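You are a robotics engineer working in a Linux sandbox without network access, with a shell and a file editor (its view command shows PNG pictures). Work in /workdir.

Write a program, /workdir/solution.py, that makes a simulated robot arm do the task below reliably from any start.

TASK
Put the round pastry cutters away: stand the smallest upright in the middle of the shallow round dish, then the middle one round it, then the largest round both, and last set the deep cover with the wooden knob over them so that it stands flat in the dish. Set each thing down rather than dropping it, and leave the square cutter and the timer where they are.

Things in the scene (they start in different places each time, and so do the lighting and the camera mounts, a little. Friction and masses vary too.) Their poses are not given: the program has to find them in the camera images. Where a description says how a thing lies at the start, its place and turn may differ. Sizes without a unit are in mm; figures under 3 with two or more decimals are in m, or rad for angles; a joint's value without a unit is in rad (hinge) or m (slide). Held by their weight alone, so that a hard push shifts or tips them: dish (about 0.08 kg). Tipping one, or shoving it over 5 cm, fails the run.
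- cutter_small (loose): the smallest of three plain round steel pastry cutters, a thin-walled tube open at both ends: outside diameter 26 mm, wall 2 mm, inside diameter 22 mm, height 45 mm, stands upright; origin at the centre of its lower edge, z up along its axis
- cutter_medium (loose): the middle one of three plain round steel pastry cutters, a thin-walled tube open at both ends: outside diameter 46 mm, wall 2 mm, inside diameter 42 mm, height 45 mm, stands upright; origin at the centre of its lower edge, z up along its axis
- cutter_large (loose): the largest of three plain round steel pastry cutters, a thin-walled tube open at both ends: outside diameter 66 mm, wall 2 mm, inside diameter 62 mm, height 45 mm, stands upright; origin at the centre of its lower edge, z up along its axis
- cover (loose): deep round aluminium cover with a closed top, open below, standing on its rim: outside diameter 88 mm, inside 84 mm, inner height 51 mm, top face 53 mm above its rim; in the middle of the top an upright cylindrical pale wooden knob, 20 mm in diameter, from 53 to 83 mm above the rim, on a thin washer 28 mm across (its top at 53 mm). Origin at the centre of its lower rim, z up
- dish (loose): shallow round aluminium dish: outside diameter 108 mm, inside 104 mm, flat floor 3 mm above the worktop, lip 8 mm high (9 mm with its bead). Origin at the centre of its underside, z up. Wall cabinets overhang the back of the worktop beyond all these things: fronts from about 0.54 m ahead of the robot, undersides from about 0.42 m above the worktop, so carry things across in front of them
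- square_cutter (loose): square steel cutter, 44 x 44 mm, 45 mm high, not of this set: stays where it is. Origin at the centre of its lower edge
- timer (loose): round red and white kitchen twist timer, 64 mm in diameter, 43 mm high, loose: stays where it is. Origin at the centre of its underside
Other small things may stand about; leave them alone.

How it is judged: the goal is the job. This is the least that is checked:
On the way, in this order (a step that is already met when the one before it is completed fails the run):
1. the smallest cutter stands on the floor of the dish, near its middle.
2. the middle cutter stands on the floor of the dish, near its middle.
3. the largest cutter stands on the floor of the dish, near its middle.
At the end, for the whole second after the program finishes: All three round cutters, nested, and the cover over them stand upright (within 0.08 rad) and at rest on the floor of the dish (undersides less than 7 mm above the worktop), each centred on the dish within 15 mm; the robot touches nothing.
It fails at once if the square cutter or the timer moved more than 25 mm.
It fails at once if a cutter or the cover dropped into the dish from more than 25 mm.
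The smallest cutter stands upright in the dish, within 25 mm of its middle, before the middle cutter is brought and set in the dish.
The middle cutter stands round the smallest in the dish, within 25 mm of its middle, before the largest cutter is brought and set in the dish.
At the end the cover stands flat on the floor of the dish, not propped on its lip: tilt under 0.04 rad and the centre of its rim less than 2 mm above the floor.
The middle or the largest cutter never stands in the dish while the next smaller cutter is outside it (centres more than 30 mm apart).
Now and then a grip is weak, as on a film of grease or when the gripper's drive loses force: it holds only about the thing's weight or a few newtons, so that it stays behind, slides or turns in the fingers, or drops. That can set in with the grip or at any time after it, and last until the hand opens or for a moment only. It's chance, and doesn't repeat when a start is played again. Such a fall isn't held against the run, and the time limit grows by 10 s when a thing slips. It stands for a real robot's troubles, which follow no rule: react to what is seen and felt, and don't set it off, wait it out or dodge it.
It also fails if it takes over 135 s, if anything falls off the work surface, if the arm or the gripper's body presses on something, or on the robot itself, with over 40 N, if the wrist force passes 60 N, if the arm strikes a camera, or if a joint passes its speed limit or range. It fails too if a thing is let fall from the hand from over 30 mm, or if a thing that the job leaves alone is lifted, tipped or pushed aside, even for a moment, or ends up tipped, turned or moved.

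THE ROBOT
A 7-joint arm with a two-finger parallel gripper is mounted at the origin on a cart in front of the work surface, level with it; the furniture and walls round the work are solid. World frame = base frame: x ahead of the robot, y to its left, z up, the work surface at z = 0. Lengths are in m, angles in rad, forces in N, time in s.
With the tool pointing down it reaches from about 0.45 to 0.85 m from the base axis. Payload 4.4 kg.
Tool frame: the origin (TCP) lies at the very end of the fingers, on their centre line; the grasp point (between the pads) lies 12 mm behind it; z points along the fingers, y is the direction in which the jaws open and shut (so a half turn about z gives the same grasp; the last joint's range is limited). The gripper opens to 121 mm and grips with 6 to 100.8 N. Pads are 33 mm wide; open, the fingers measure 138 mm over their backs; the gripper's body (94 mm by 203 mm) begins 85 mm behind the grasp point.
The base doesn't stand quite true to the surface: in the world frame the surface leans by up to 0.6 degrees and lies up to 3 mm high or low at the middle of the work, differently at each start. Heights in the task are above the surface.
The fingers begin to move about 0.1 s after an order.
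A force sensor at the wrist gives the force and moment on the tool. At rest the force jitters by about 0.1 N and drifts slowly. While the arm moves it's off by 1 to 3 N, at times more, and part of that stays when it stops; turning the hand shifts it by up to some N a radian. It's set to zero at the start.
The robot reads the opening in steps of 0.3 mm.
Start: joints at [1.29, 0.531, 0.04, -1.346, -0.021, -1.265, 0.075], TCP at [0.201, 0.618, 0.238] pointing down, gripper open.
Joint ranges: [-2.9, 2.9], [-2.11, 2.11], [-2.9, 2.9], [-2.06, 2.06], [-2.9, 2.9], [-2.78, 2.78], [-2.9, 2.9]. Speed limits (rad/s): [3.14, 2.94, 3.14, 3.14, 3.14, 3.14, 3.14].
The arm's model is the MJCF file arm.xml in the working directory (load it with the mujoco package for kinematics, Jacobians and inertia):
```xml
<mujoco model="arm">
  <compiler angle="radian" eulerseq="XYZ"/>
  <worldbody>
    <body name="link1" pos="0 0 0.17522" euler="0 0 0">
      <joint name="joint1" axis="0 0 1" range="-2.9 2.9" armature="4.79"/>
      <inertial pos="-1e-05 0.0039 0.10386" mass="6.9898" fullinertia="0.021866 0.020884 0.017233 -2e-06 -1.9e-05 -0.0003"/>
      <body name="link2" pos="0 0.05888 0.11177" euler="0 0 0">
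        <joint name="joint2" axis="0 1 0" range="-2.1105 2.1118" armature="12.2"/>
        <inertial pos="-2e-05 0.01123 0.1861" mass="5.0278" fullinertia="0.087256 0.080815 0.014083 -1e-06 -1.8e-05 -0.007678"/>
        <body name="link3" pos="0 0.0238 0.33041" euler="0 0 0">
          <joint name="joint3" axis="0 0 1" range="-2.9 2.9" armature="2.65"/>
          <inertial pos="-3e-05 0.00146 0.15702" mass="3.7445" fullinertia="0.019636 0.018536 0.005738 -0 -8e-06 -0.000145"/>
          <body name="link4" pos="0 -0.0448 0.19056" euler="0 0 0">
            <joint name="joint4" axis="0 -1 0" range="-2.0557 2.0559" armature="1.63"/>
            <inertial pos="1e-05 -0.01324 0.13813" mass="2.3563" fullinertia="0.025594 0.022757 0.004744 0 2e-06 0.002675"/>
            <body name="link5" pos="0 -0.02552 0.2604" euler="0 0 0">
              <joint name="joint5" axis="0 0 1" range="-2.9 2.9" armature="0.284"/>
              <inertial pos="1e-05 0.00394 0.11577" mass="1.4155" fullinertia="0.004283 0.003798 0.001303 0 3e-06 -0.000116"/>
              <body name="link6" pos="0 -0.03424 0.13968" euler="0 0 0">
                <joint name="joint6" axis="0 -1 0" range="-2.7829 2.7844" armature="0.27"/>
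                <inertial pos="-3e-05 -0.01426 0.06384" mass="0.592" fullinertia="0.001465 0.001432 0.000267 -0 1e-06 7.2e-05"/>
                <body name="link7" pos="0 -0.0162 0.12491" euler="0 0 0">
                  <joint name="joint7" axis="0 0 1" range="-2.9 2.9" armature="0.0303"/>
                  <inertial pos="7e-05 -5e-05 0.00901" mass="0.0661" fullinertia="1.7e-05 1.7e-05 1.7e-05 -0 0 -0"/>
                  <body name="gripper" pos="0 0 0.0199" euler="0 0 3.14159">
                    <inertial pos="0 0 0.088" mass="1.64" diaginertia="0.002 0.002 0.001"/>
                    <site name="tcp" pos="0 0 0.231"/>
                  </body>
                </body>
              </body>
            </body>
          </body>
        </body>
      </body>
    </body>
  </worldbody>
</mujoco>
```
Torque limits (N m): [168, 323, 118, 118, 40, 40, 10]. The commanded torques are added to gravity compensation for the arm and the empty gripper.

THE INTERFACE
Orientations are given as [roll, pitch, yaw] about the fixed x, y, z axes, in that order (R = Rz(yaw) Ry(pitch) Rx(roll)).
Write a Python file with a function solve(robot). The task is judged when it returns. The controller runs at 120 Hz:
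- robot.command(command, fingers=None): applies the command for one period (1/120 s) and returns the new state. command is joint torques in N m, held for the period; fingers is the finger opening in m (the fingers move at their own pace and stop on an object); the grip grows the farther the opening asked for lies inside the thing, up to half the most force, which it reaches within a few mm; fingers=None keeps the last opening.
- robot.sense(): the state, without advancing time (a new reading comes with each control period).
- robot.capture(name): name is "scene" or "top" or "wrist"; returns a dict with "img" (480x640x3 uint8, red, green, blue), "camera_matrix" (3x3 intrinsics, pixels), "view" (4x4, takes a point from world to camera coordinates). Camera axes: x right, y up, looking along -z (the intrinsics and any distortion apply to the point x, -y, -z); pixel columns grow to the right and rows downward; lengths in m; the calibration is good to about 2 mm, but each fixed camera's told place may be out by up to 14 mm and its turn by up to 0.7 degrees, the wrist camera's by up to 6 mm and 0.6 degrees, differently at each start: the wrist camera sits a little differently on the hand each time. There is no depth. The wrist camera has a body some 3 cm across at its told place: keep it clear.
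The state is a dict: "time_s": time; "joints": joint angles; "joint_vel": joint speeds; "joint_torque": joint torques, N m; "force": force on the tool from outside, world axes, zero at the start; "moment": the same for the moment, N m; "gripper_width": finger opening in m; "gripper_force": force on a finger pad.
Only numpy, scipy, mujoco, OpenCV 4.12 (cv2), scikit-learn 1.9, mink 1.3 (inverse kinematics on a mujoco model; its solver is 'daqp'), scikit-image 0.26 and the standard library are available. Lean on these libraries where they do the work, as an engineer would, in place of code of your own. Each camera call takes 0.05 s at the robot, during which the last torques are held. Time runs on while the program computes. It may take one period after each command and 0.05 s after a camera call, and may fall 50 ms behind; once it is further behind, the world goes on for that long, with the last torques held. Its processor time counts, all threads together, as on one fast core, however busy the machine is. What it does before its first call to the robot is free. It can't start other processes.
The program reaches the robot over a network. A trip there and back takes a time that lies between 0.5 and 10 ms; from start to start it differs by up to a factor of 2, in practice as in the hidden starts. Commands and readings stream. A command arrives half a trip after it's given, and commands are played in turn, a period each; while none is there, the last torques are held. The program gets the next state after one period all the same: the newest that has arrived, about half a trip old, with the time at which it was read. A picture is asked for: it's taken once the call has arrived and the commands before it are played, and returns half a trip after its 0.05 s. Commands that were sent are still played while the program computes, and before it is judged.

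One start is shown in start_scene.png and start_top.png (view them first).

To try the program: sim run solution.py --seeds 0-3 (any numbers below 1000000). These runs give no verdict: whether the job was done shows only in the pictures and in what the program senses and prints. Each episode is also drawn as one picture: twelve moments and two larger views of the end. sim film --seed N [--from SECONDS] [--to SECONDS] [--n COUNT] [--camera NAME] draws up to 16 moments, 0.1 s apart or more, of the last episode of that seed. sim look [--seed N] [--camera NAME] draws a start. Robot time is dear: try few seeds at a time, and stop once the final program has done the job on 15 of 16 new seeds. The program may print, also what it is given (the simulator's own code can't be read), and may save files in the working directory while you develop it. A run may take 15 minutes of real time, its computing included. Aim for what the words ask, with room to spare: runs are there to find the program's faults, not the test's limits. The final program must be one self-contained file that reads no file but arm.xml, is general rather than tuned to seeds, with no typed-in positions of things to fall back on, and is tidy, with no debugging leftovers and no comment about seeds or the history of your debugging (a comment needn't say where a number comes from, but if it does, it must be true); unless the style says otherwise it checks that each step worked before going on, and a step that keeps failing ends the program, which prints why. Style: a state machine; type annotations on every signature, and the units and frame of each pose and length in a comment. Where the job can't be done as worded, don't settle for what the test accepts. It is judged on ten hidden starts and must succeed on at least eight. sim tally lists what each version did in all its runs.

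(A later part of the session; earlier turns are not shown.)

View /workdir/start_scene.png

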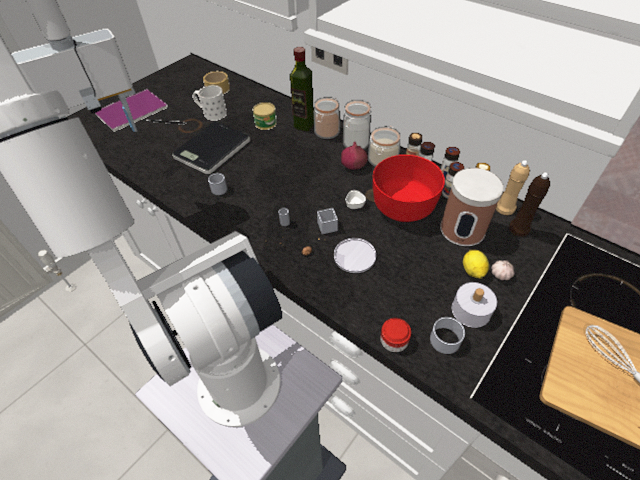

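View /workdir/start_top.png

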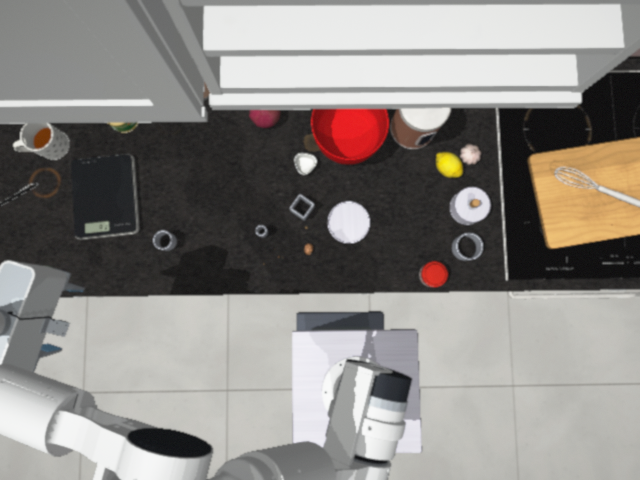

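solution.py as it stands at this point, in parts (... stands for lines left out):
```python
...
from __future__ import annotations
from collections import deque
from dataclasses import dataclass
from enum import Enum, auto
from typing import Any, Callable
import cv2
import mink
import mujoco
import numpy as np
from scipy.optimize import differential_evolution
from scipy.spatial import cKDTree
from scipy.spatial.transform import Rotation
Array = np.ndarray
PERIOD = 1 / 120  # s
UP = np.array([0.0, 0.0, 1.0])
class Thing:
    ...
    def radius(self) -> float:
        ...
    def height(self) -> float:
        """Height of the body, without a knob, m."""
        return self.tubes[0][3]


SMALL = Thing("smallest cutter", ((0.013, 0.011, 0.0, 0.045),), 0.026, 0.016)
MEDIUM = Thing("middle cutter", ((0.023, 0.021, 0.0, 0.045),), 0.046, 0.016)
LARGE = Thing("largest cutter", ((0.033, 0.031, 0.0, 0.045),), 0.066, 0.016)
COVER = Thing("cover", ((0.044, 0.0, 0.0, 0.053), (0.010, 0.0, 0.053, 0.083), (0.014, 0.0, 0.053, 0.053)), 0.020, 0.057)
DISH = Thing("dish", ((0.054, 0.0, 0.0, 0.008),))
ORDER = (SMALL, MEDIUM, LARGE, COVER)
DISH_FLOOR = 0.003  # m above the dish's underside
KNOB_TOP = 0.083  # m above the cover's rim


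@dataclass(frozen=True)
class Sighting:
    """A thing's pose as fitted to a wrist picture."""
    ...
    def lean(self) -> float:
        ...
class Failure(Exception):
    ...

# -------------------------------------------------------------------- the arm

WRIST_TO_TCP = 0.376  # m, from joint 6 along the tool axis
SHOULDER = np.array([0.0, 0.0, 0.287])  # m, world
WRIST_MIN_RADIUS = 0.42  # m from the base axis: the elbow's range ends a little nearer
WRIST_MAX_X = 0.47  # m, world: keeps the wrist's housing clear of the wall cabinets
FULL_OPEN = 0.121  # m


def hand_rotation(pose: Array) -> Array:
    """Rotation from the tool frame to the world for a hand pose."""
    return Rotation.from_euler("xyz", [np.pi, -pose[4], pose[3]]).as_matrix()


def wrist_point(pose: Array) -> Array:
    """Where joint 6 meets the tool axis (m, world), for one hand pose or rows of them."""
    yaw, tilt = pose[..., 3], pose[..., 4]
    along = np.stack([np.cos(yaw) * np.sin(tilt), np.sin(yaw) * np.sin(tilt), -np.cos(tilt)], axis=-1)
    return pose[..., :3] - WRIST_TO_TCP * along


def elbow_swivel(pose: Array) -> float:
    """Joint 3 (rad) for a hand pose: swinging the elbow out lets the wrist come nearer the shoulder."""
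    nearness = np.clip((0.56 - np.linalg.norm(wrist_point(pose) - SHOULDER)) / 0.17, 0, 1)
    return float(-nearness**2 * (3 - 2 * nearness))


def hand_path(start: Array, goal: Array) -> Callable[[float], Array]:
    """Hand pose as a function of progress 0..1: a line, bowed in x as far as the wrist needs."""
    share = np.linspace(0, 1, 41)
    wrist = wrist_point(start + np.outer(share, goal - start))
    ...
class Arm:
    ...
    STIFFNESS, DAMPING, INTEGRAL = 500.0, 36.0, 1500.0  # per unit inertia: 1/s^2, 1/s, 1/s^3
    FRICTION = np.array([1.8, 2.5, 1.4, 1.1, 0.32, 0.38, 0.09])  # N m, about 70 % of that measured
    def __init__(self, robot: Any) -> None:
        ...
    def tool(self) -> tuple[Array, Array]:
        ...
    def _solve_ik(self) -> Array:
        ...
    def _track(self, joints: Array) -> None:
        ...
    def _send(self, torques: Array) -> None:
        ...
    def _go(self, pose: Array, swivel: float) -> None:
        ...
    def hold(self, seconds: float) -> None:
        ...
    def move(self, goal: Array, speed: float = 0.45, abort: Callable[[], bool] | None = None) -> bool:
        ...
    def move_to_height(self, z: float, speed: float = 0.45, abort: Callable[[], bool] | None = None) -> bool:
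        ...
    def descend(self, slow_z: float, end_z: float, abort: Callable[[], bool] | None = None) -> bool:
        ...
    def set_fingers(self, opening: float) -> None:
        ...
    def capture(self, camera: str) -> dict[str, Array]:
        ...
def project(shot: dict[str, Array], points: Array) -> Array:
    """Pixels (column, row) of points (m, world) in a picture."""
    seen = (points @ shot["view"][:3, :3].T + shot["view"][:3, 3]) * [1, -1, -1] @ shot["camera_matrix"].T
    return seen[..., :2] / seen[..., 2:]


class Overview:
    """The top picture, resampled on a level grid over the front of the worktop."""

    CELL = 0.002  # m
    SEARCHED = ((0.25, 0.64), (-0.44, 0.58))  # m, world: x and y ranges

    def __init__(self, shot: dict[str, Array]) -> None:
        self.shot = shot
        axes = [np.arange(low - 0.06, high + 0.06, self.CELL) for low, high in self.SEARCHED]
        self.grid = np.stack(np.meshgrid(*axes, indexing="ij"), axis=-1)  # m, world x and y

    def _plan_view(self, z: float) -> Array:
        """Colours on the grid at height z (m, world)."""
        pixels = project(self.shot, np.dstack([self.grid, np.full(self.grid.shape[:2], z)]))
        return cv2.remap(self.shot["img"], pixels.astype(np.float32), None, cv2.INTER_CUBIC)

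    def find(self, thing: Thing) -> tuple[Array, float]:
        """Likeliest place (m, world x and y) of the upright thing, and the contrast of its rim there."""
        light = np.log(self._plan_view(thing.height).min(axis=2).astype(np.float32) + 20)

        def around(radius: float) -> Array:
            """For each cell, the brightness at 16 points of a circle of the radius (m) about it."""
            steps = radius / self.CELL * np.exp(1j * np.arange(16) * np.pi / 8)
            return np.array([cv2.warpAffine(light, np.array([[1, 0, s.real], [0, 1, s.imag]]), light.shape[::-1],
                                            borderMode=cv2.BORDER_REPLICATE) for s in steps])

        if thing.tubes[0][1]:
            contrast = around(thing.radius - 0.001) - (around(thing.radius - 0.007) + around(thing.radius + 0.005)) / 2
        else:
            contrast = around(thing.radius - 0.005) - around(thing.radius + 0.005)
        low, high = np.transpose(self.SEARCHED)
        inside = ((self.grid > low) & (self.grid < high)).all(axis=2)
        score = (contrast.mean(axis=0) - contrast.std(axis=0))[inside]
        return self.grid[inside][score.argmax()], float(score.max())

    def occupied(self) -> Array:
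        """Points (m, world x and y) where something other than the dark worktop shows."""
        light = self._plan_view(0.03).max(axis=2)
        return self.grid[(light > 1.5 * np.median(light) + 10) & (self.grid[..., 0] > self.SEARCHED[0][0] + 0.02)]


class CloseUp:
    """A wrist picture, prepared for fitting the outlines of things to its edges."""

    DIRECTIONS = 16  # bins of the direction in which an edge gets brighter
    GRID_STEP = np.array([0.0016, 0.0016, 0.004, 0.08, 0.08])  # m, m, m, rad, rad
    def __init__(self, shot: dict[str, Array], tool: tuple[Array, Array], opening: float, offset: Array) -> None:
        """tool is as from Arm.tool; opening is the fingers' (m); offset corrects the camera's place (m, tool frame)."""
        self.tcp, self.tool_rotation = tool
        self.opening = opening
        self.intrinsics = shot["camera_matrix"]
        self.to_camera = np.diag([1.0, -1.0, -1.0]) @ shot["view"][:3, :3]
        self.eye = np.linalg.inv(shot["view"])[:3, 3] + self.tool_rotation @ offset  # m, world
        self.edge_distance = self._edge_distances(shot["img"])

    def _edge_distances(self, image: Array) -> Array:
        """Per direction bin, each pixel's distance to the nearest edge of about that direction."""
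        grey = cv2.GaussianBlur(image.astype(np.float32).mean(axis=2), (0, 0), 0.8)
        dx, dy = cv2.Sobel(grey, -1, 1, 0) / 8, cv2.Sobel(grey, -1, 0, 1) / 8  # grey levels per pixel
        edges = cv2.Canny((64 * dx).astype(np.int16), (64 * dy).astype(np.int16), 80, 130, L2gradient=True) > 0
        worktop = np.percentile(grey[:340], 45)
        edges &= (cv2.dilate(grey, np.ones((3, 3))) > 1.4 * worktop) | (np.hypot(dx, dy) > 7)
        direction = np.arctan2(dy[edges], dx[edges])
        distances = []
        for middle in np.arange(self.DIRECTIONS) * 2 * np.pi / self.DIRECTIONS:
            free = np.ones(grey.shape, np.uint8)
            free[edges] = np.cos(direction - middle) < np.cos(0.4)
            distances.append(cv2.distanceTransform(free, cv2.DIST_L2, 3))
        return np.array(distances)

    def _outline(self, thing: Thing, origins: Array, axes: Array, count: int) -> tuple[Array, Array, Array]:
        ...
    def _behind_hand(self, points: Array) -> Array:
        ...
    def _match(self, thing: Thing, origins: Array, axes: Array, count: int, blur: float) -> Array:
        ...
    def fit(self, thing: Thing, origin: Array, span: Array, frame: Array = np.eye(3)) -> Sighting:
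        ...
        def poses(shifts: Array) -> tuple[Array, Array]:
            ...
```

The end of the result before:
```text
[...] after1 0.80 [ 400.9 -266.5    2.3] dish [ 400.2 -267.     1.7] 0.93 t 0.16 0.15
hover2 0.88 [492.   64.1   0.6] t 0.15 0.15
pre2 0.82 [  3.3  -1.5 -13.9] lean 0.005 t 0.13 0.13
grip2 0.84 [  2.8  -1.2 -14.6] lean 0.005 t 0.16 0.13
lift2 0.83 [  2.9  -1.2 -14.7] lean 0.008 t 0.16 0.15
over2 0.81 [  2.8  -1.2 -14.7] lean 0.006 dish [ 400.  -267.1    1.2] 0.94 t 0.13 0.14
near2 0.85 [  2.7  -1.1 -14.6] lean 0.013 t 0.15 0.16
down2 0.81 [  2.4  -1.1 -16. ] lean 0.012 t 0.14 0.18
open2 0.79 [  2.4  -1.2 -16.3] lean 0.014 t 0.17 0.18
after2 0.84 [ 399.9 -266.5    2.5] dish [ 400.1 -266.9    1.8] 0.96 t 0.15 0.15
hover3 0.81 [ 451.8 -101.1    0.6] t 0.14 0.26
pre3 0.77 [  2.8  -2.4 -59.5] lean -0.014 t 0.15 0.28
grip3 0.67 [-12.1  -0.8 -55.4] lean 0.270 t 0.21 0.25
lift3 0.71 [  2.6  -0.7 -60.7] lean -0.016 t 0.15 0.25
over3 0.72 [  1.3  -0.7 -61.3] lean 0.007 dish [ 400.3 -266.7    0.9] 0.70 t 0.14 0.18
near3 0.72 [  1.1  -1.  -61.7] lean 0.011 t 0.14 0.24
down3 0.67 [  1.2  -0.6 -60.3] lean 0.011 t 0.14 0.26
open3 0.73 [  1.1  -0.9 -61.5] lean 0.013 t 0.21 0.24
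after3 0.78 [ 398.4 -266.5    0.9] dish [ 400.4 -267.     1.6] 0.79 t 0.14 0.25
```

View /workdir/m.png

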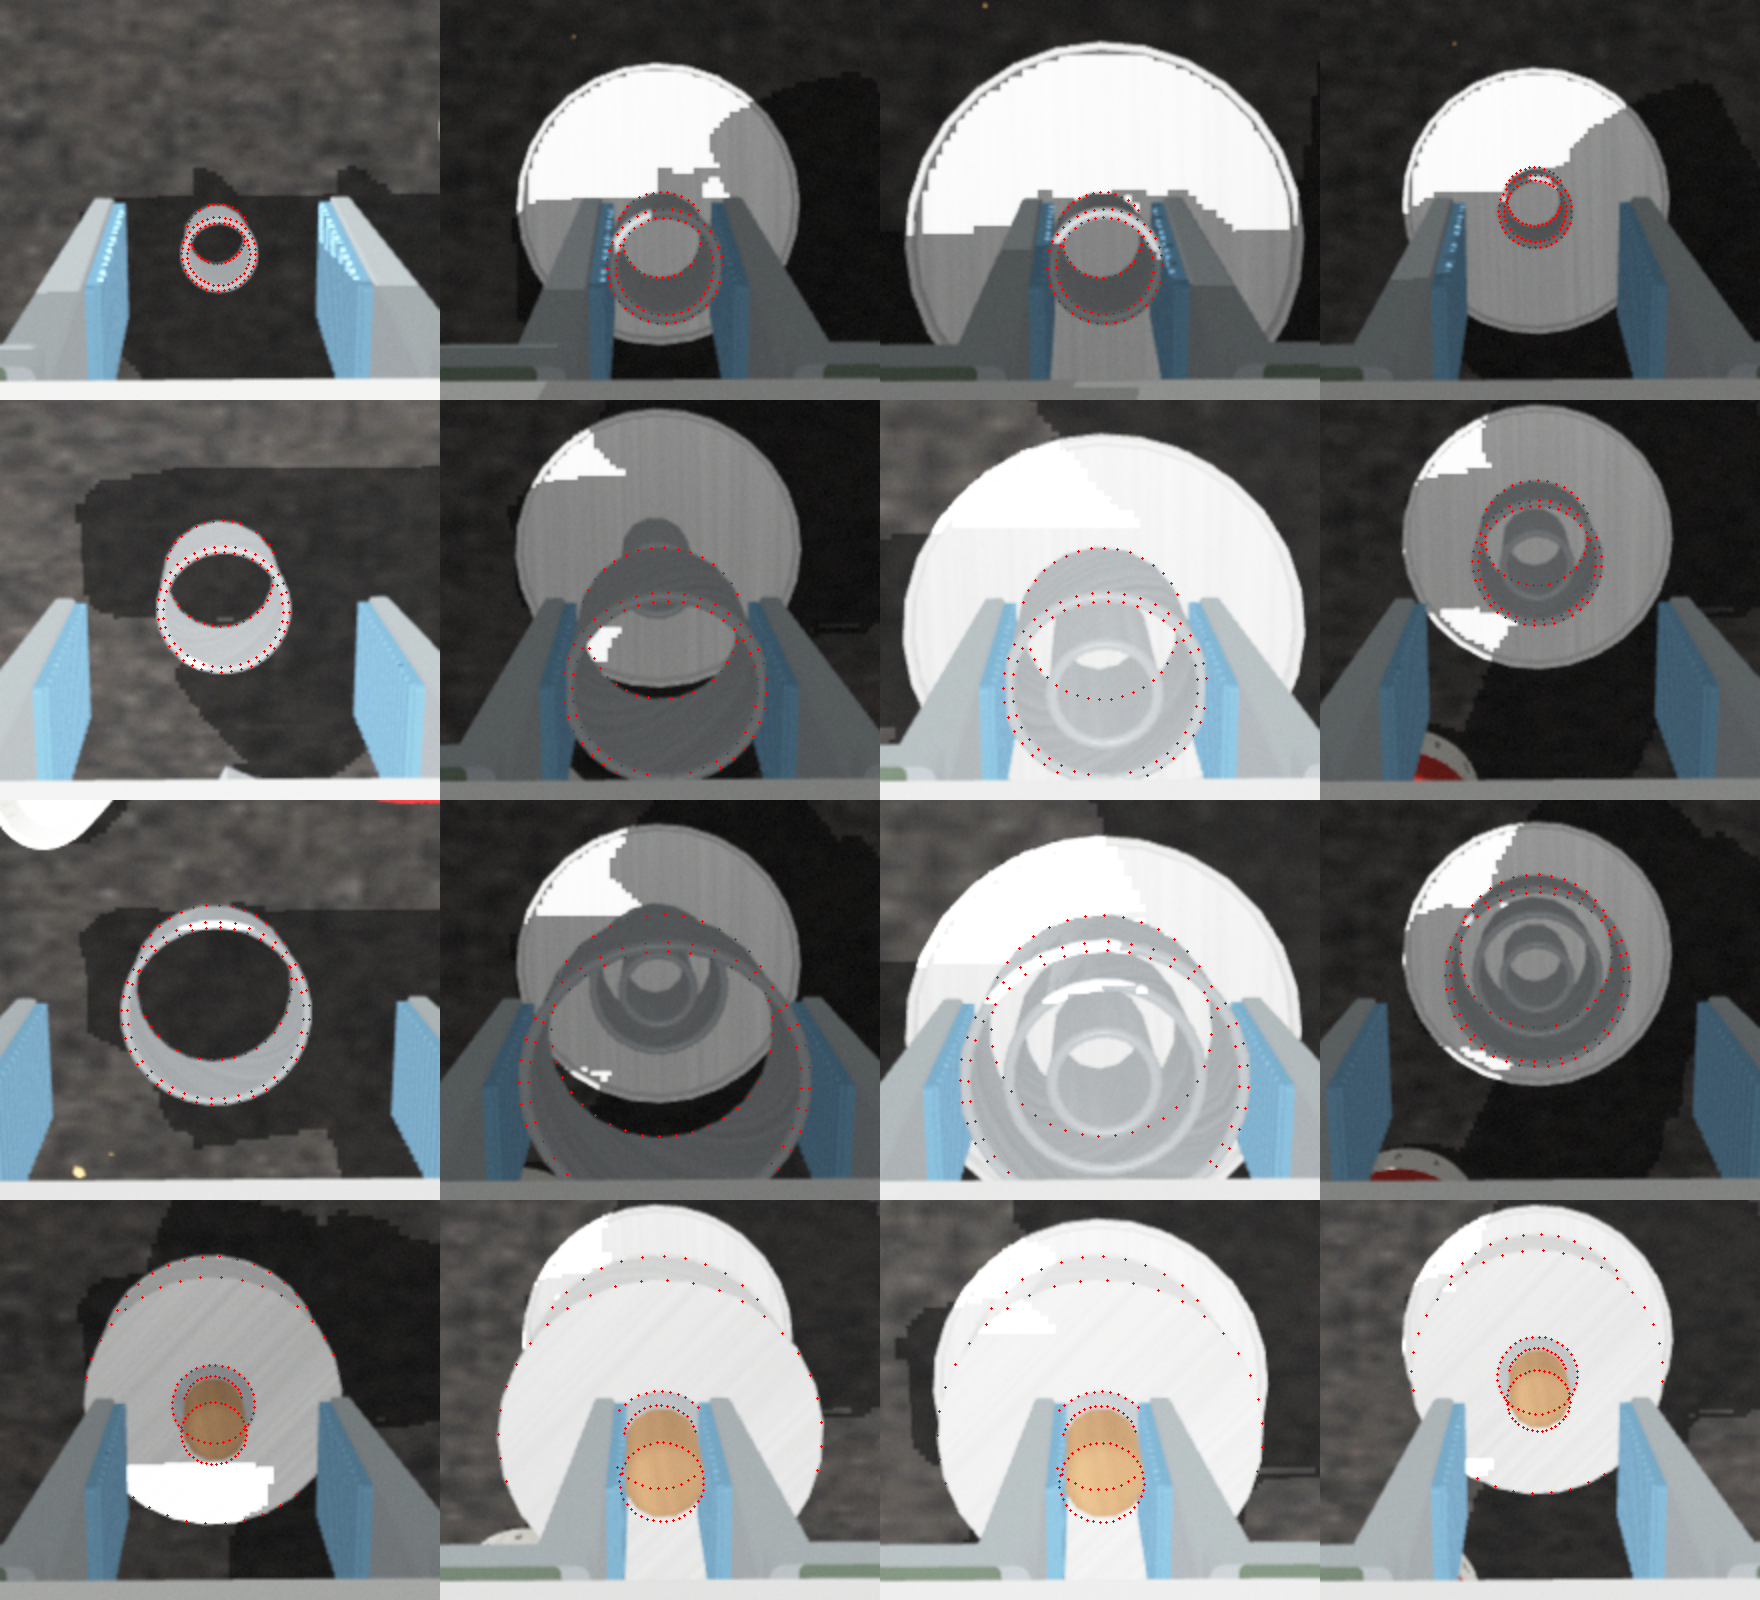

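```bash
cd /workdir; cat > a5.py <<'E'
exec(open('a4.py').read().split('A=[]')[0])
import cProfile,pstats
off=np.array([.0027,.0014,0])
c=W[3];cProfile.run('C=cu(c);C.fit(SMALL,np.array([.54,.23,0]),np.array([.03,.03,.008,0,0]))','prof');pstats.Stats('prof').sort_stats('tottime').print_stats(8)
for l in log:
    if 51.35<l['time_s']<51.5:print('%.3f %.1f %.1f'%(l['time_s'],l['gripper_width']*1e3,l['gripper_force']),l['force'])
cs=[c for c in W if c['tag'] in('hover3','pre3','after3','open3','lift3')];Cs=[cu(c,off) for c in cs]
for kr in(.009,.0095,.01):
  for kt in(.079,.081,.083):
   for top in (.052,.053):
    th=Thing('c',((.044,0,0,top),(kr,0,.053,kt),(.014,0,.053,.053)))
    r=[C.fit(th,c['T'][:3,3]-[0,0,.06 if c['tag'][0] in 'pol' else c['T'][2,3]],np.array([.005,.005,.006,0,0])) for c,C in zip(cs,Cs)]
    print(kr,kt,top,np.array([s.score*100 for s in r]),np.array([s.origin[2]*1e3 for s in r]))
cv2.imwrite('m.png',np.hstack([cv2.resize(c['img'][240:340,285:375,::-1],None,fx=5,fy=5,interpolation=cv2.INTER_CUBIC) for c in cs[:3]]))
E
python a5.py
```

View /workdir/m.png

```text
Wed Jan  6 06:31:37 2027    prof

         9535 function calls (9533 primitive calls) in 0.245 seconds

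   Ordered by: internal time
   List reduced from 229 to 8 due to restriction <8>

   ncalls  tottime  percall  cumtime  percall filename:lineno(function)
       16    0.098    0.006    0.098    0.006 {distanceTransform}
       25    0.054    0.002    0.094    0.004 /workdir/solution.py:359(_match)
       35    0.021    0.001    0.021    0.001 {built-in method numpy.array}
       25    0.017    0.001    0.017    0.001 /workdir/solution.py:350(_behind_hand)
       25    0.013    0.001    0.020    0.001 /workdir/solution.py:326(_outline)
        1    0.010    0.010    0.141    0.141 /workdir/solution.py:311(_edge_distances)
      150    0.006    0.000    0.006    0.000 {method 'reduce' of 'numpy.ufunc' objects}
      131    0.003    0.000    0.003    0.000 {method 'astype' of 'numpy.ndarray' objects}


51.358 66.3 50.4 [ 4.2 -4.  -0.9]
51.367 66.3 50.4 [ 4.5 -4.2 -0.7]
51.375 66.3 50.4 [ 4.6 -4.1 -0.6]
51.383 66.3 50.4 [ 4.2 -4.3 -0.7]
51.392 66.3 50.4 [ 4.1 -4.  -0.5]
51.400 66.3 50.4 [ 3.7 -4.2 -0.6]
51.408 66.3 50.4 [ 3.9 -3.8 -0.9]
51.417 66.3 50.4 [ 3.9 -3.8 -0.6]
51.425 66.3 50.4 [ 4.  -3.8 -0.5]
51.433 66.3 50.4 [ 4.2 -3.7 -0.8]
51.442 66.3 50.4 [ 4.5 -3.9 -0.9]
51.450 66.3 50.4 [ 4.2 -3.6 -0.8]
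51.458 66.3 50.4 [ 4.  -3.8 -0.9]
51.467 66.3 37.7 [ 4.1 -3.9 -0.5]
51.475 66.6 28.2 [ 4.2 -3.6 -0.6]
51.483 66.6 21.1 [ 4.  -3.3 -1.1]
51.492 66.8 15.8 [ 4.3 -3.3 -0.7]
0.009 0.079 0.052 [77.7 78.1 72.6 74.6 80. ] [ 4.7  2.5 71.4  3.6  2.9]
0.009 0.079 0.053 [76.6 78.4 72.9 74.2 79.6] [ 4.2  1.7 70.6  3.2  1.8]
0.009 0.081 0.052 [78.8 80.3 74.6 76.7 80.2] [ 4.7  2.2 71.4  3.2  2.7]
0.009 0.081 0.053 [77.9 80.4 74.7 76.6 80.5] [ 4.2  1.8 70.9  3.   1.6]
0.009 0.083 0.052 [78.8 79.6 73.8 75.8 79. ] [ 4.5  1.5 71.   2.2  2.3]
0.009 0.083 0.053 [78.5 80.8 75.1 76.9 80. ] [ 3.8  1.1 70.4  1.9  1.3]
0.0095 0.079 0.052 [79.4 82.4 74.7 78.5 81.7] [ 5.   2.4 71.7  3.5  2.8]
0.0095 0.079 0.053 [78.1 82.4 74.1 78.1 81.2] [ 4.4  1.8 71.4  3.7  2. ]
0.0095 0.081 0.052 [79.6 80.6 74.8 77.9 81.4] [ 4.6  1.6 71.1  2.5  2.5]
0.0095 0.081 0.053 [78.7 81.5 75.3 78.7 81.7] [ 4.1  1.2 70.6  2.3  1.3]
0.0095 0.083 0.052 [78.  77.5 71.3 74.2 79.4] [ 4.5  1.6 71.1  1.6  2.1]
0.0095 0.083 0.053 [77.7 78.3 72.5 75.2 80.4] [ 3.7  0.9 70.1  1.8  1.1]
0.01 0.079 0.052 [78.1 81.1 73.  77.8 80.6] [ 4.8  2.2 71.7  3.4  2.5]
0.01 0.079 0.053 [76.9 81.1 72.3 77.3 80.3] [ 4.3  1.6 71.5  3.1  1.5]
0.01 0.081 0.052 [77.5 77.8 71.8 75.4 79.8] [ 4.6  1.3 71.1  2.2  2.2]
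0.01 0.081 0.053 [76.8 79.1 72.5 76.2 80. ] [ 4.   0.7 70.4  1.9  1.1]
0.01 0.083 0.052 [75.4 73.6 68.5 71.2 77.7] [ 4.5  2.2 71.4  3.1  1.9]
0.01 0.083 0.053 [75.1 74.1 69.1 71.7 78.4] [ 3.8  0.8 70.   2.1  1. ]
```

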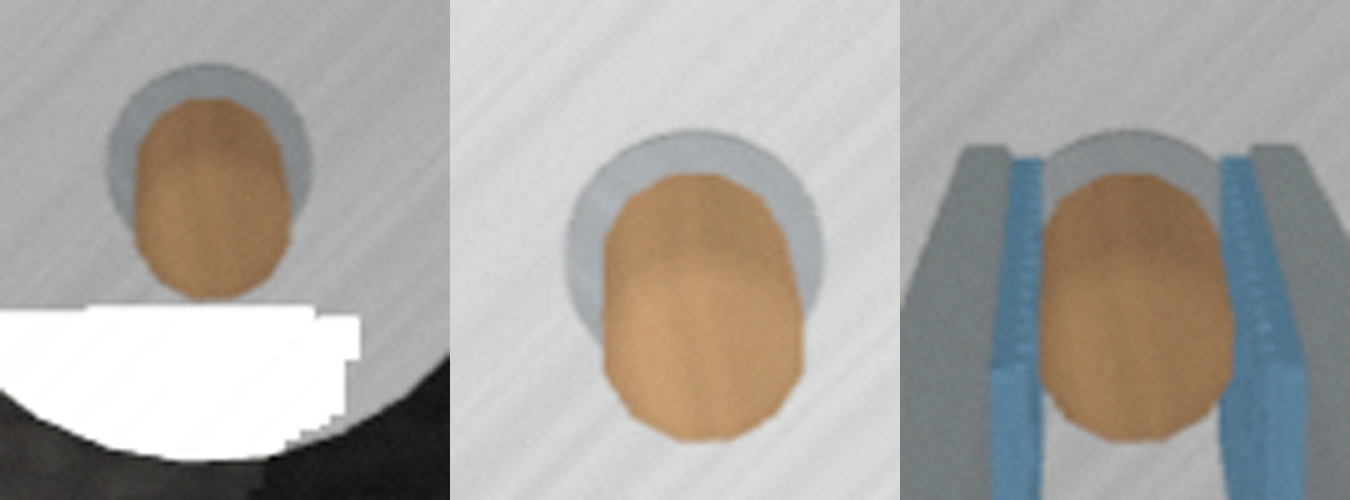

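```bash
cd /workdir; python - <<'E'
s=open('solution.py').read()
s=s.replace('''COVER = Thing("cover", ((0.044, 0.0, 0.0, 0.053), (0.010, 0.0, 0.053, 0.083), (0.014, 0.0, 0.053, 0.053)), 0.020, 0.057)
DISH = Thing("dish", ((0.054, 0.0, 0.0, 0.008),))''','''COVER = Thing("cover", ((0.044, 0.0, 0.0, 0.053),
                        (0.0097, 0.0, 0.053, 0.080),  # the knob, up to where its top is rounded off
                        (0.014, 0.0, 0.053, 0.053)), 0.020, 0.060)
DISH = Thing("dish", ((0.0543, 0.0, 0.0, 0.008),))''')
s=s.replace('''def elbow_swivel(pose: Array) -> float:
    """Joint 3 (rad) for a hand pose: swinging the elbow out lets the wrist come nearer the shoulder."""
    nearness = np.clip((0.56 - np.linalg.norm(wrist_point(pose) - SHOULDER)) / 0.17, 0, 1)
    return float(-nearness**2 * (3 - 2 * nearness))
''','''def elbow_swivel(pose: Array) -> Array:
    """Joint 3 (rad) for hand poses: swinging the elbow out lets the wrist come nearer the shoulder."""
    nearness = np.clip((0.56 - np.linalg.norm(wrist_point(pose) - SHOULDER, axis=-1)) / 0.17, 0, 1)
    return -nearness**2 * (3 - 2 * nearness)


def overreach(pose: Array) -> Array:
    """How far (m) hand poses take the arm beyond the room it has; zero for poses it can take."""
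    wrist = wrist_point(pose)
    last_joint = np.arctan2(wrist[..., 1], wrist[..., 0]) + 1.1 * elbow_swivel(pose) - pose[..., 3]  # rad, roughly
    body_front = (pose[..., 0] - 0.097 * np.sin(pose[..., 4]) * np.cos(pose[..., 3])
                  + 0.047 * np.abs(np.cos(pose[..., 3])) + 0.102 * np.abs(np.sin(pose[..., 3])))  # m, world x
    excess = (WRIST_MIN_RADIUS - np.hypot(wrist[..., 0], wrist[..., 1]), wrist[..., 0] - WRIST_MAX_X,
              body_front - BODY_MAX_X, 0.2 * (np.abs(last_joint) - 2.3))
    return np.maximum(excess, 0).sum(axis=0)
''')
s=s.replace('''FULL_OPEN = 0.121  # m
''','''BODY_MAX_X = 0.605  # m, world: keeps the gripper's body from the tall things under the cabinets
FULL_OPEN = 0.121  # m
''')
s=s.replace('''    GRID_STEP = np''','''    WINDOW = np.s_[90:372, 160:490]  # the part of the picture that shows what is under the hand
    GRID_STEP = np''')
s=s.replace('''        self.intrinsics = shot["camera_matrix"]
''','''        self.intrinsics = shot["camera_matrix"].copy()
        self.intrinsics[:2, 2] -= self.WINDOW[1].start, self.WINDOW[0].start
''')
s=s.replace('self._edge_distances(shot["img"])','self._edge_distances(shot["img"][self.WINDOW], np.percentile(shot["img"][:340], 45))')
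s=s.replace('''image: Array) -> Array:
        """Per direction bin, each pixel's distance to the nearest edge of about that direction."""''','''image: Array, worktop: float) -> Array:
        """Per direction bin, each pixel's distance to the nearest such edge, leaving out the worktop's grain."""''')
s=s.replace('''        worktop = np.percentile(grey[:340], 45)
''','')
s+='''

# --------------------------------------------------------------------- the job

HOVER_Z = 0.115  # m, world: height of the TCP for looking and for travelling empty
CABINET_FRONT = 0.54  # m, world x: what stands behind this line may be tall
FOUND = 0.55  # the least score of a sighting that is believed
CENTRED = 0.004  # m: the farthest from the dish's centre that a thing is left
MAX_TRIES = 6  # grips per thing
YAWS = np.arange(-2.0, 2.01, 0.1)  # rad, the headings tried
TILTS = np.arange(-0.3, 0.41, 0.025)  # rad, the leans tried


class State(Enum):
    """The steps of the job; Job has a method of the same name for each but the last."""

    SURVEY = auto()
    CALIBRATE = auto()
    APPROACH = auto()
    GRASP = auto()
    LIFT = auto()
    CARRY = auto()
    LOWER = auto()
    RELEASE = auto()
    INSPECT = auto()
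    SET_ASIDE = auto()
    SEARCH = auto()
    DONE = auto()


def poses_over(place: Array, z: float, yaws: Array, tilts: Array) -> Array:
    """Hand poses [tilt, yaw, 5] with the TCP over place (m, world x and y) at height z (m, world)."""
    yaw, tilt = np.meshgrid(yaws, tilts)
    return np.stack(np.broadcast_arrays(place[0], place[1], z, yaw, tilt), axis=-1)


class Job:
    """The state machine. Each state's method does one step, checks it and names the next state."""

    def __init__(self, robot: Any) -> None:
        self.arm = Arm(robot)
        self.camera_offset = np.zeros(3)  # m, tool frame: the wrist camera's true place less its told one
        self.top_offset = np.zeros(2)  # m, world x and y: to be added to places seen from the top camera
        self.origin: dict[Thing, Array] = {}  # m, world: where each thing was last known to stand
        self.clutter = cKDTree(np.zeros((1, 2)))  # m, world x and y less top_offset: all other things
        self.nested = 0  # how many of ORDER are in place
        self.tries = dict.fromkeys(ORDER, 0)
        self.grip = np.zeros(5)  # hand pose of the latest grasp
        self.held_origin = np.zeros(3)  # m, tool frame: origin of the thing in the hand
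        self.held_tilt = 0.0  # rad: the hand's tilt at which that thing is upright
        self.jams = 0  # descents with this grip that ended above the dish's floor

    def run(self) -> None:
        """Step through the states until the job is done."""
        state = State.SURVEY
        while state is not State.DONE:
            state = getattr(self, state.name.lower())()

    @property
    def thing(self) -> Thing:
        """The thing to be put away next."""
        return ORDER[self.nested]

    @property
    def floor(self) -> Array:
        """The middle of the dish's floor, m, world."""
        return self.origin[DISH] + DISH_FLOOR * UP

    def say(self, text: str) -> None:
        """Print a line of progress."""
        print(f"{self.arm.state['time_s']:6.1f} s  {text}")

    # -- sensing

    def look(self) -> CloseUp:
        """A wrist picture from where the hand is."""
        shot = self.arm.capture("wrist")
        return CloseUp(shot, self.arm.tool(), self.arm.state["gripper_width"], self.camera_offset)

    def track_dish(self, picture: CloseUp) -> bool:
        """Update the dish's place in x and y, if the picture shows enough of it."""
        seen = picture.fit(DISH, self.origin[DISH], np.array([0.015, 0.015, 0.001, 0, 0]))
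        if seen.score > FOUND:
            self.origin[DISH] = np.array([*seen.origin[:2], self.origin[DISH][2]])
        return seen.score > FOUND

    def lost(self) -> bool:
        """Whether the fingers have closed past the thing that they should hold."""
        return self.arm.state["gripper_width"] < self.thing.grip_width - 0.005

    def check_hold(self, picture: CloseUp) -> bool:
        """Measure how the thing sits in the fingers. False if it isn't there."""
        if self.lost():
            return False
        tcp, rotation = picture.tcp, picture.tool_rotation
        frame = rotation @ hand_rotation(np.array([0, 0, 0, 0, self.held_tilt])).T  # z: the thing's axis
        expected = tcp + rotation @ self.held_origin
        seen = picture.fit(self.thing, expected, np.array([0.0035, 0.0035, 0.0041, 0.05, 0]), frame)
        if seen.score < 0.72 or np.linalg.norm(seen.origin - expected) > 0.004:
            moved = picture.fit(self.thing, expected - 0.012 * UP, np.array([0.015, 0.002, 0.021, 0.65, 0]), frame)
            seen = moved if moved.score > seen.score + 0.04 else seen
        if seen.score < FOUND - 0.1:
            return False
        axis = seen.axis @ rotation
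        self.held_origin = (seen.origin - tcp) @ rotation * [1, 0, 1]  # the jaws centre it in y
        self.held_tilt = float(np.arctan2(axis[0], -axis[2]))
        return True

    def underside(self) -> Array:
        """Origin of the thing in the hand, m, world."""
        tcp, rotation = self.arm.tool()
        return tcp + rotation @ self.held_origin

    # -- planning

    def clearance(self, points: Array) -> Array:
        """Level distance (m) from points (m, world x and y) to anything but the thing in hand and what it stands in."""
        gaps = [self.clutter.query(points - self.top_offset)[0]]
        for other, origin in self.origin.items():
            if np.linalg.norm((origin - self.origin[self.thing])[:2]) > max(other.radius, self.thing.radius):
                gaps.append(np.linalg.norm(points - origin[:2], axis=-1) - other.radius)
        return np.min(gaps, axis=0)

    def plan_grasp(self) -> Array:
        """The hand pose that grips the thing with room for the fingers, at a tilt that suits the dish too."""
        thing, origin = self.thing, self.origin[self.thing]
        picks = poses_over(origin, origin[2] + thing.grip_height, YAWS, TILTS)
        picks[..., 2] += 0.012 * np.abs(picks[..., 4])  # a tilted pad's corner hangs lower
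        places = poses_over(self.floor, self.floor[2] + thing.grip_height, YAWS, TILTS)
        back = thing.grip_width / 2 + 0.02  # m, from the TCP to the back of an open finger
        corners = np.array([complex(x, y) for x in (-0.02, 0, 0.017) for y in (-back, back)])  # m, along and across
        turned = np.exp(1j * YAWS)[:, None] * corners
        room = self.clearance(origin[:2] + np.stack([turned.real, turned.imag], axis=-1)).min(axis=1)
        cost = (300 * overreach(picks) + 100 * np.maximum(0.015 - room, 0) * (thing is not COVER)
                + 0.15 * np.abs(YAWS) + (2 * np.abs(TILTS) + 3 * (TILTS < -0.01) * np.abs(TILTS))[:, None]
                + (100 * overreach(places) + 0.15 * np.abs(YAWS)).min(axis=1, keepdims=True))
        return picks[np.unravel_index(cost.argmin(), cost.shape)]

    def pose_to_hold_at(self, origin: Array, yaw: float) -> Array:
        """The hand pose of that yaw (rad) that holds the thing upright with its underside at origin (m, world)."""
        pose = np.array([0, 0, 0, yaw, np.clip(self.held_tilt, TILTS[0], TILTS[-1])])
        pose[:3] = origin - hand_rotation(pose) @ self.held_origin
        return pose

    def plan_set_down(self, origin: Array) -> Array:
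        """The hand pose, turned little, that stands the thing in the hand at origin (m, world)."""
        poses = np.array([self.pose_to_hold_at(origin, yaw) for yaw in YAWS])
        return poses[np.argmin(300 * overreach(poses) + 0.15 * np.abs(YAWS - self.arm.pose[3]) + 0.05 * np.abs(YAWS))]

    def plan_view(self, place: Array, yaws: Array = YAWS) -> Array:
        """A hand pose with one of the yaws (rad) for looking down on place (m, world x and y)."""
        poses = poses_over(np.minimum(place[:2], [CABINET_FRONT, np.inf]), HOVER_Z, yaws, TILTS).reshape(-1, 5)
        return poses[np.argmin(300 * overreach(poses) + 0.15 * np.abs(poses[:, 3]) + 2 * np.abs(poses[:, 4]))]

    def carry_height(self, goal: Array) -> float:
        """Height (m, world) of the underside on the way to a hand pose: clear even if the thing slides in the grip."""
        path = hand_path(self.arm.pose, goal)
        route = np.array([path(s)[:2] for s in np.linspace(0, 1, 60)])
        tall = self.clutter.data + self.top_offset
        tall = tall[tall[:, 0] > CABINET_FRONT]
        if self.thing is not COVER:
            tall = np.vstack([tall, self.origin[COVER][:2]])
        passes_tall = cKDTree(route).query(tall)[0].min(initial=np.inf) < self.thing.radius + 0.04
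        return self.origin[DISH][2] + 0.03 + (KNOB_TOP if passes_tall else DISH_FLOOR + LARGE.height)

    def aim(self) -> Array:
        """Where the thing should stand (m, world): the dish's middle, but safely round the cutter before it."""
        if not self.nested:
            return self.floor
        off_centre = (self.origin[ORDER[self.nested - 1]] - self.floor) * [1, 1, 0]
        return self.floor + 0.4 * off_centre

    # -- moves shared by states

    def let_go(self) -> None:
        """Open the fingers a little and rise clear."""
        self.arm.set_fingers(self.thing.grip_width + 0.014)
        self.arm.move_to_height(max(HOVER_Z, self.arm.pose[2] + 0.035))

    def hover(self, pose: Array) -> None:
        """Travel empty to above a hand pose, the fingers opened out of the camera's way."""
        if self.arm.pose[2] < HOVER_Z - 0.001:
            self.arm.move_to_height(HOVER_Z)
        self.arm.fingers = 0.1
        self.arm.move(np.array([min(pose[0], CABINET_FRONT), pose[1], HOVER_Z, *pose[3:]]))

    def lower_onto(self, z: float) -> bool:
        """Lower the thing in the hand until it bears on a surface near height z (m, world). True on contact."""
        contact_z = self.arm.pose[2] - (self.underside()[2] - z)
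        return self.arm.descend(contact_z + 0.004, contact_z - 0.008, self.lost)

    # -- states

    def survey(self) -> State:
        """Find every thing roughly in the top picture."""
        overview = Overview(self.arm.capture("top"))
        clutter = overview.occupied()
        for thing in (*ORDER, DISH):
            place, contrast = overview.find(thing)
            if contrast < 0.12:
                raise Failure(f"the top camera doesn't show the {thing.name}")
            self.origin[thing] = np.array([*place, 0.0])
            clutter = clutter[np.linalg.norm(clutter - place, axis=1) > thing.radius + 0.018]
        self.clutter = cKDTree(clutter)
        return State.CALIBRATE

    def calibrate(self) -> State:
        """Look at the dish from two headings: the difference tells where the wrist camera really sits."""
        rough, rows, origins = self.origin[DISH], [], []
        for yaw in (0.8, -0.7):
            self.hover(self.plan_view(rough, np.array([yaw])))
            picture = self.look()
            seen = picture.fit(DISH, rough, np.array([0.04, 0.04, 0.0125, 0, 0]))
            if seen.score < FOUND:
                raise Failure("the wrist camera doesn't show the dish where the top camera did")
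            rows.append(np.hstack([np.eye(2), -picture.tool_rotation[:2, :2]]))
            origins.append(seen.origin)
        *place, along, across = np.linalg.solve(np.vstack(rows), np.ravel(np.array(origins)[:, :2]))
        self.camera_offset = np.array([along, across, 0.0])
        if np.linalg.norm(self.camera_offset) > 0.015:
            raise Failure("the two views of the dish disagree")
        self.top_offset = place - rough[:2]
        worktop_z = np.mean(origins, axis=0)[2] + picture.tool_rotation[2] @ self.camera_offset
        self.origin = {thing: np.array([*(origin[:2] + self.top_offset), worktop_z])
                       for thing, origin in self.origin.items()}
        return State.APPROACH

    def approach(self) -> State:
        """Hover over the thing and measure where it stands."""
        thing = self.thing
        self.tries[thing] += 1
        if self.tries[thing] > MAX_TRIES:
            raise Failure(f"the {thing.name} isn't in place after {MAX_TRIES} tries")
        self.hover(self.plan_grasp())
        seen = self.look().fit(thing, self.origin[thing], np.array([0.028, 0.028, 0.0105, 0, 0]))
        if seen.score < FOUND:
            self.say(f"the {thing.name} doesn't stand where it was expected")
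            return State.SEARCH
        self.origin[thing] = seen.origin
        return State.GRASP

    def grasp(self) -> State:
        """Bring the fingers down on either side of the thing and close them."""
        arm, thing = self.arm, self.thing
        self.grip = self.plan_grasp()
        arm.fingers = thing.grip_width + 0.018
        arm.move(np.array([*self.grip[:2], max(HOVER_Z - 0.005, self.grip[2] + 0.04), *self.grip[3:]]))
        arm.move_to_height(self.grip[2] + (0.03 if thing is COVER else 0.04))
        if arm.descend(self.grip[2] + 0.002, self.grip[2]):
            if arm.pose[2] > self.grip[2] + 0.008:
                self.say(f"the fingers met something on the way down to the {thing.name}")
                return State.APPROACH
            arm.move_to_height(arm.pose[2] + 0.003)
        arm.set_fingers(thing.grip_width - 0.012)
        if abs(arm.state["gripper_width"] - thing.grip_width) > 0.004:
            self.say(f"the fingers didn't close on the {thing.name}")
            self.let_go()
            return State.APPROACH
        tcp, rotation = arm.tool()
        self.held_origin = (self.origin[thing] - tcp) @ rotation * [1, 0, 1]
        self.held_tilt, self.jams = float(arm.pose[4]), 0
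        return State.LIFT

    def lift(self) -> State:
        """Raise the thing a little and see that it comes along; if not, grip it afresh."""
        arm, stood_z = self.arm, self.origin[self.thing][2]
        grip_z = arm.pose[2]
        arm.move_to_height(grip_z + 0.012, 0.04)
        held = self.check_hold(self.look())
        if held and self.underside()[2] > stood_z + 0.007 and abs(self.held_tilt - arm.pose[4]) < 0.1:
            return State.CARRY
        self.say(f"the {self.thing.name} slipped as it was lifted")
        if not self.lost():
            arm.descend(arm.pose[2], min(arm.pose[2] - 0.002, max(grip_z, arm.pose[2] - (self.underside()[2] - stood_z) - 0.003)))
        self.let_go()
        return State.APPROACH

    def carry_to(self, origin: Array) -> bool:
        """Carry the thing up and over to above origin (m, world). False if it is lost on the way."""
        arm, goal = self.arm, self.plan_set_down(origin)
        goal[2] += self.carry_height(goal) - origin[2]
        arrived = arm.move_to_height(goal[2], 0.2, self.lost) and arm.move(goal, 0.3, self.lost)
        return arrived and not self.lost()

    def carry(self) -> State:
        """Take the thing to above the dish."""
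        if overreach(self.plan_set_down(self.aim())) > 0.01:
            return State.SET_ASIDE
        return State.LOWER if self.carry_to(self.aim()) else State.SEARCH

    def lower(self) -> State:
        """Line the thing up as it now sits in the fingers and lower it until it bears on the dish's floor."""
        arm, thing = self.arm, self.thing
        picture = self.look()
        if not self.check_hold(picture):
            return State.SEARCH if self.lost() else State.SET_ASIDE
        if thing is not COVER:
            self.track_dish(picture)
        goal = self.plan_set_down(self.aim())
        if overreach(goal) > 0.01 or abs(goal[4] - self.held_tilt) > 0.03 or self.jams > 1:
            return State.SET_ASIDE
        if np.abs(goal[3:] - arm.pose[3:]).max() > 0.05 or np.abs(goal[:2] - arm.pose[:2]).max() > 0.006:
            arm.move(np.array([*goal[:2], max(arm.pose[2], goal[2] + 0.06), *goal[3:]]), 0.1, self.lost)
        goal[2] += LARGE.height + 0.012 if self.nested else 0.03
        touched = arm.move(goal, 0.15, self.lost) and self.lower_onto(self.floor[2])
        if not self.lost() and (not touched or abs(self.underside()[2] - self.floor[2]) > 0.0035):
            self.check_hold(self.look())
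        if self.lost():
            return State.SEARCH
        if self.underside()[2] - self.floor[2] < 0.0035:
            return State.RELEASE
        self.say(f"the {thing.name} stopped above the dish's floor")
        self.jams += 1
        return State.LOWER if arm.move_to_height(goal[2] + 0.015, 0.1, self.lost) else State.SEARCH

    def release(self) -> State:
        """Let go of the thing in the dish."""
        self.origin[self.thing] = self.underside()
        self.let_go()
        return State.INSPECT

    def inspect(self) -> State:
        """See that the thing stands upright on the floor of the dish, in its middle."""
        thing = self.thing
        self.arm.set_fingers(0.1)
        picture = self.look()
        if not self.track_dish(picture):
            raise Failure("the dish has been pushed out of place")
        seen = picture.fit(thing, self.floor, np.array([0.015, 0.015, 0.0045, 0, 0]))
        seen = picture.fit(thing, seen.origin, np.array([0.0033, 0.0033, 0.0041, 0.1, 0.1]))
        off_centre, above = np.linalg.norm((seen.origin - self.floor)[:2]), seen.origin[2] - self.floor[2]
        if seen.score < FOUND:
            return State.SEARCH
        self.origin[thing] = seen.origin
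        self.say(f"the {thing.name} stands {1000 * off_centre:.1f} mm from the dish's middle, "
                 f"{1000 * above:.1f} mm above its floor, leaning {seen.lean:.3f} rad, {seen.score:.2f}")
        if off_centre < CENTRED and above < 0.007 and seen.lean < 0.07:
            self.nested += 1
        return State.DONE if self.nested == len(ORDER) else State.APPROACH

    def set_aside(self) -> State:
        """Stand the thing on a free part of the worktop, to take a better grip of it."""
        self.say(f"setting the {self.thing.name} aside to grip it afresh")
        bearing = np.arange(-0.8, 1.0, 0.03)
        spots = np.concatenate([radius * np.stack([np.cos(bearing), np.sin(bearing)], axis=1)
                                for radius in (0.44, 0.47, 0.50, 0.53)])
        spots = spots[(spots[:, 0] > 0.33) & (spots[:, 0] < WRIST_MAX_X)]
        room = np.minimum(self.clearance(spots), np.linalg.norm(spots - self.floor[:2], axis=1) - DISH.radius)
        merit = np.minimum(room, self.thing.radius + 0.05) - 0.03 * np.linalg.norm(spots - self.arm.pose[:2], axis=1)
        spot = np.array([*spots[merit.argmax()], self.origin[DISH][2]])
        if not self.carry_to(spot):
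            return State.SEARCH
        self.check_hold(self.look())
        self.lower_onto(spot[2] - 0.004)
        if self.lost():
            return State.SEARCH
        self.origin[self.thing] = spot
        self.let_go()
        return State.APPROACH

    def search(self) -> State:
        """Find a thing that has fallen."""
        thing = self.thing
        self.say(f"looking for the {thing.name}")
        self.hover(self.plan_view(self.arm.pose))
        self.arm.hold(0.5)
        self.look()
        self.arm.move(np.array([0.2, 0.618, 0.238, 1.25, 0]))
        overview = Overview(self.arm.capture("top"))
        self.arm.capture("scene")
        place, contrast = overview.find(thing)
        if contrast < 0.25:
            raise Failure(f"the {thing.name} doesn't stand anywhere on the worktop")
        self.origin[thing] = np.array([*(place + self.top_offset), self.origin[DISH][2]])
        return State.APPROACH


def solve(robot: Any) -> None:
    """Put the cutters away, or print why that can't be done."""
    cv2.setNumThreads(1)
    job = Job(robot)
    try:
        job.run()
        job.say("done")
    except Failure as reason:
        job.say(f"stopped: {reason}")
    job.arm.hold(0.2)
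'''
open('solution.py','w').write(s)
E
cat > rec_tail.py <<'E'


# ---- development recorder
import pickle as _p, time as _t, traceback as _tb
_solve=solve
class _Rec:
    def __init__(s,r):s.r=r;s.log=[];s.caps=[];s.st=None
    def sense(s):s.st=s.r.sense();return s.st
    def command(s,t,f=None):s.st=s.r.command(t,f);s.log.append(dict(s.st,f=f,tau=t));return s.st
    def capture(s,n):c=s.r.capture(n);s.caps.append(dict(c,name=n,st=s.st,fits=[]));return c
def solve(robot):
    R=_Rec(robot);f=CloseUp.fit
    def fit(self,thing,*a,**k):
        r=f(self,thing,*a,**k);R.caps[-1]['fits'].append((thing.name,r.origin,r.axis,r.score));R.caps[-1]['eye']=self.eye;return r
    CloseUp.fit=fit
    try:_solve(R)
    except Exception:_tb.print_exc(file=__import__('sys').stdout)
    finally:
        n='data/r_%d.pkl'%int(_t.time()*100);print(n);_p.dump((R.log,R.caps),open(n,'wb'))
E
cat solution.py rec_tail.py > dev.py; sim run dev.py --seeds 1,128
```

```text
seed 1: ran (60.4 s, 0.82 s of it while the program computed)
  peaks (forces smoothed over 0.04 s; joint_speed as a share of its limit): {'wrist_N': 6.03, 'joint_speed': 0.92}
  printed:
      20.8 s  the smallest cutter stands 1.3 mm from the dish's middle, -4.9 mm above its floor, leaning 0.031 rad, 0.77
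      32.4 s  the middle cutter stands 1.4 mm from the dish's middle, -0.2 mm above its floor, leaning 0.029 rad, 0.82
      45.0 s  the largest cutter stands 1.6 mm from the dish's middle, -0.0 mm above its floor, leaning 0.039 rad, 0.78
      58.6 s  the cover stands 2.0 mm from the dish's middle, -0.4 mm above its floor, leaning 0.013 rad, 0.68
      58.6 s  done
    data/r_179921741415.pkl
seed 128: ran (62.63 s, 0.81 s of it while the program computed)
  peaks (forces smoothed over 0.04 s; joint_speed as a share of its limit): {'wrist_N': 6.92, 'joint_speed': 0.55}
  printed:
      19.5 s  the smallest cutter stands 1.0 mm from the dish's middle, -1.3 mm above its floor, leaning 0.013 rad, 0.77
      33.0 s  the middle cutter stands 0.6 mm from the dish's middle, -4.4 mm above its floor, leaning 0.020 rad, 0.63
      49.8 s  the largest cutter stands 0.7 mm from the dish's middle, -3.3 mm above its floor, leaning 0.020 rad, 0.69
      61.0 s  the cover stands 0.1 mm from the dish's middle, -0.7 mm above its floor, leaning 0.007 rad, 0.86
      61.0 s  done
    data/r_179921742011.pkl
seed 1 drawn, picture: /workdir/pics/film_4_1.png
seed 128 drawn, picture: /workdir/pics/film_4_128.png
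2 run
```

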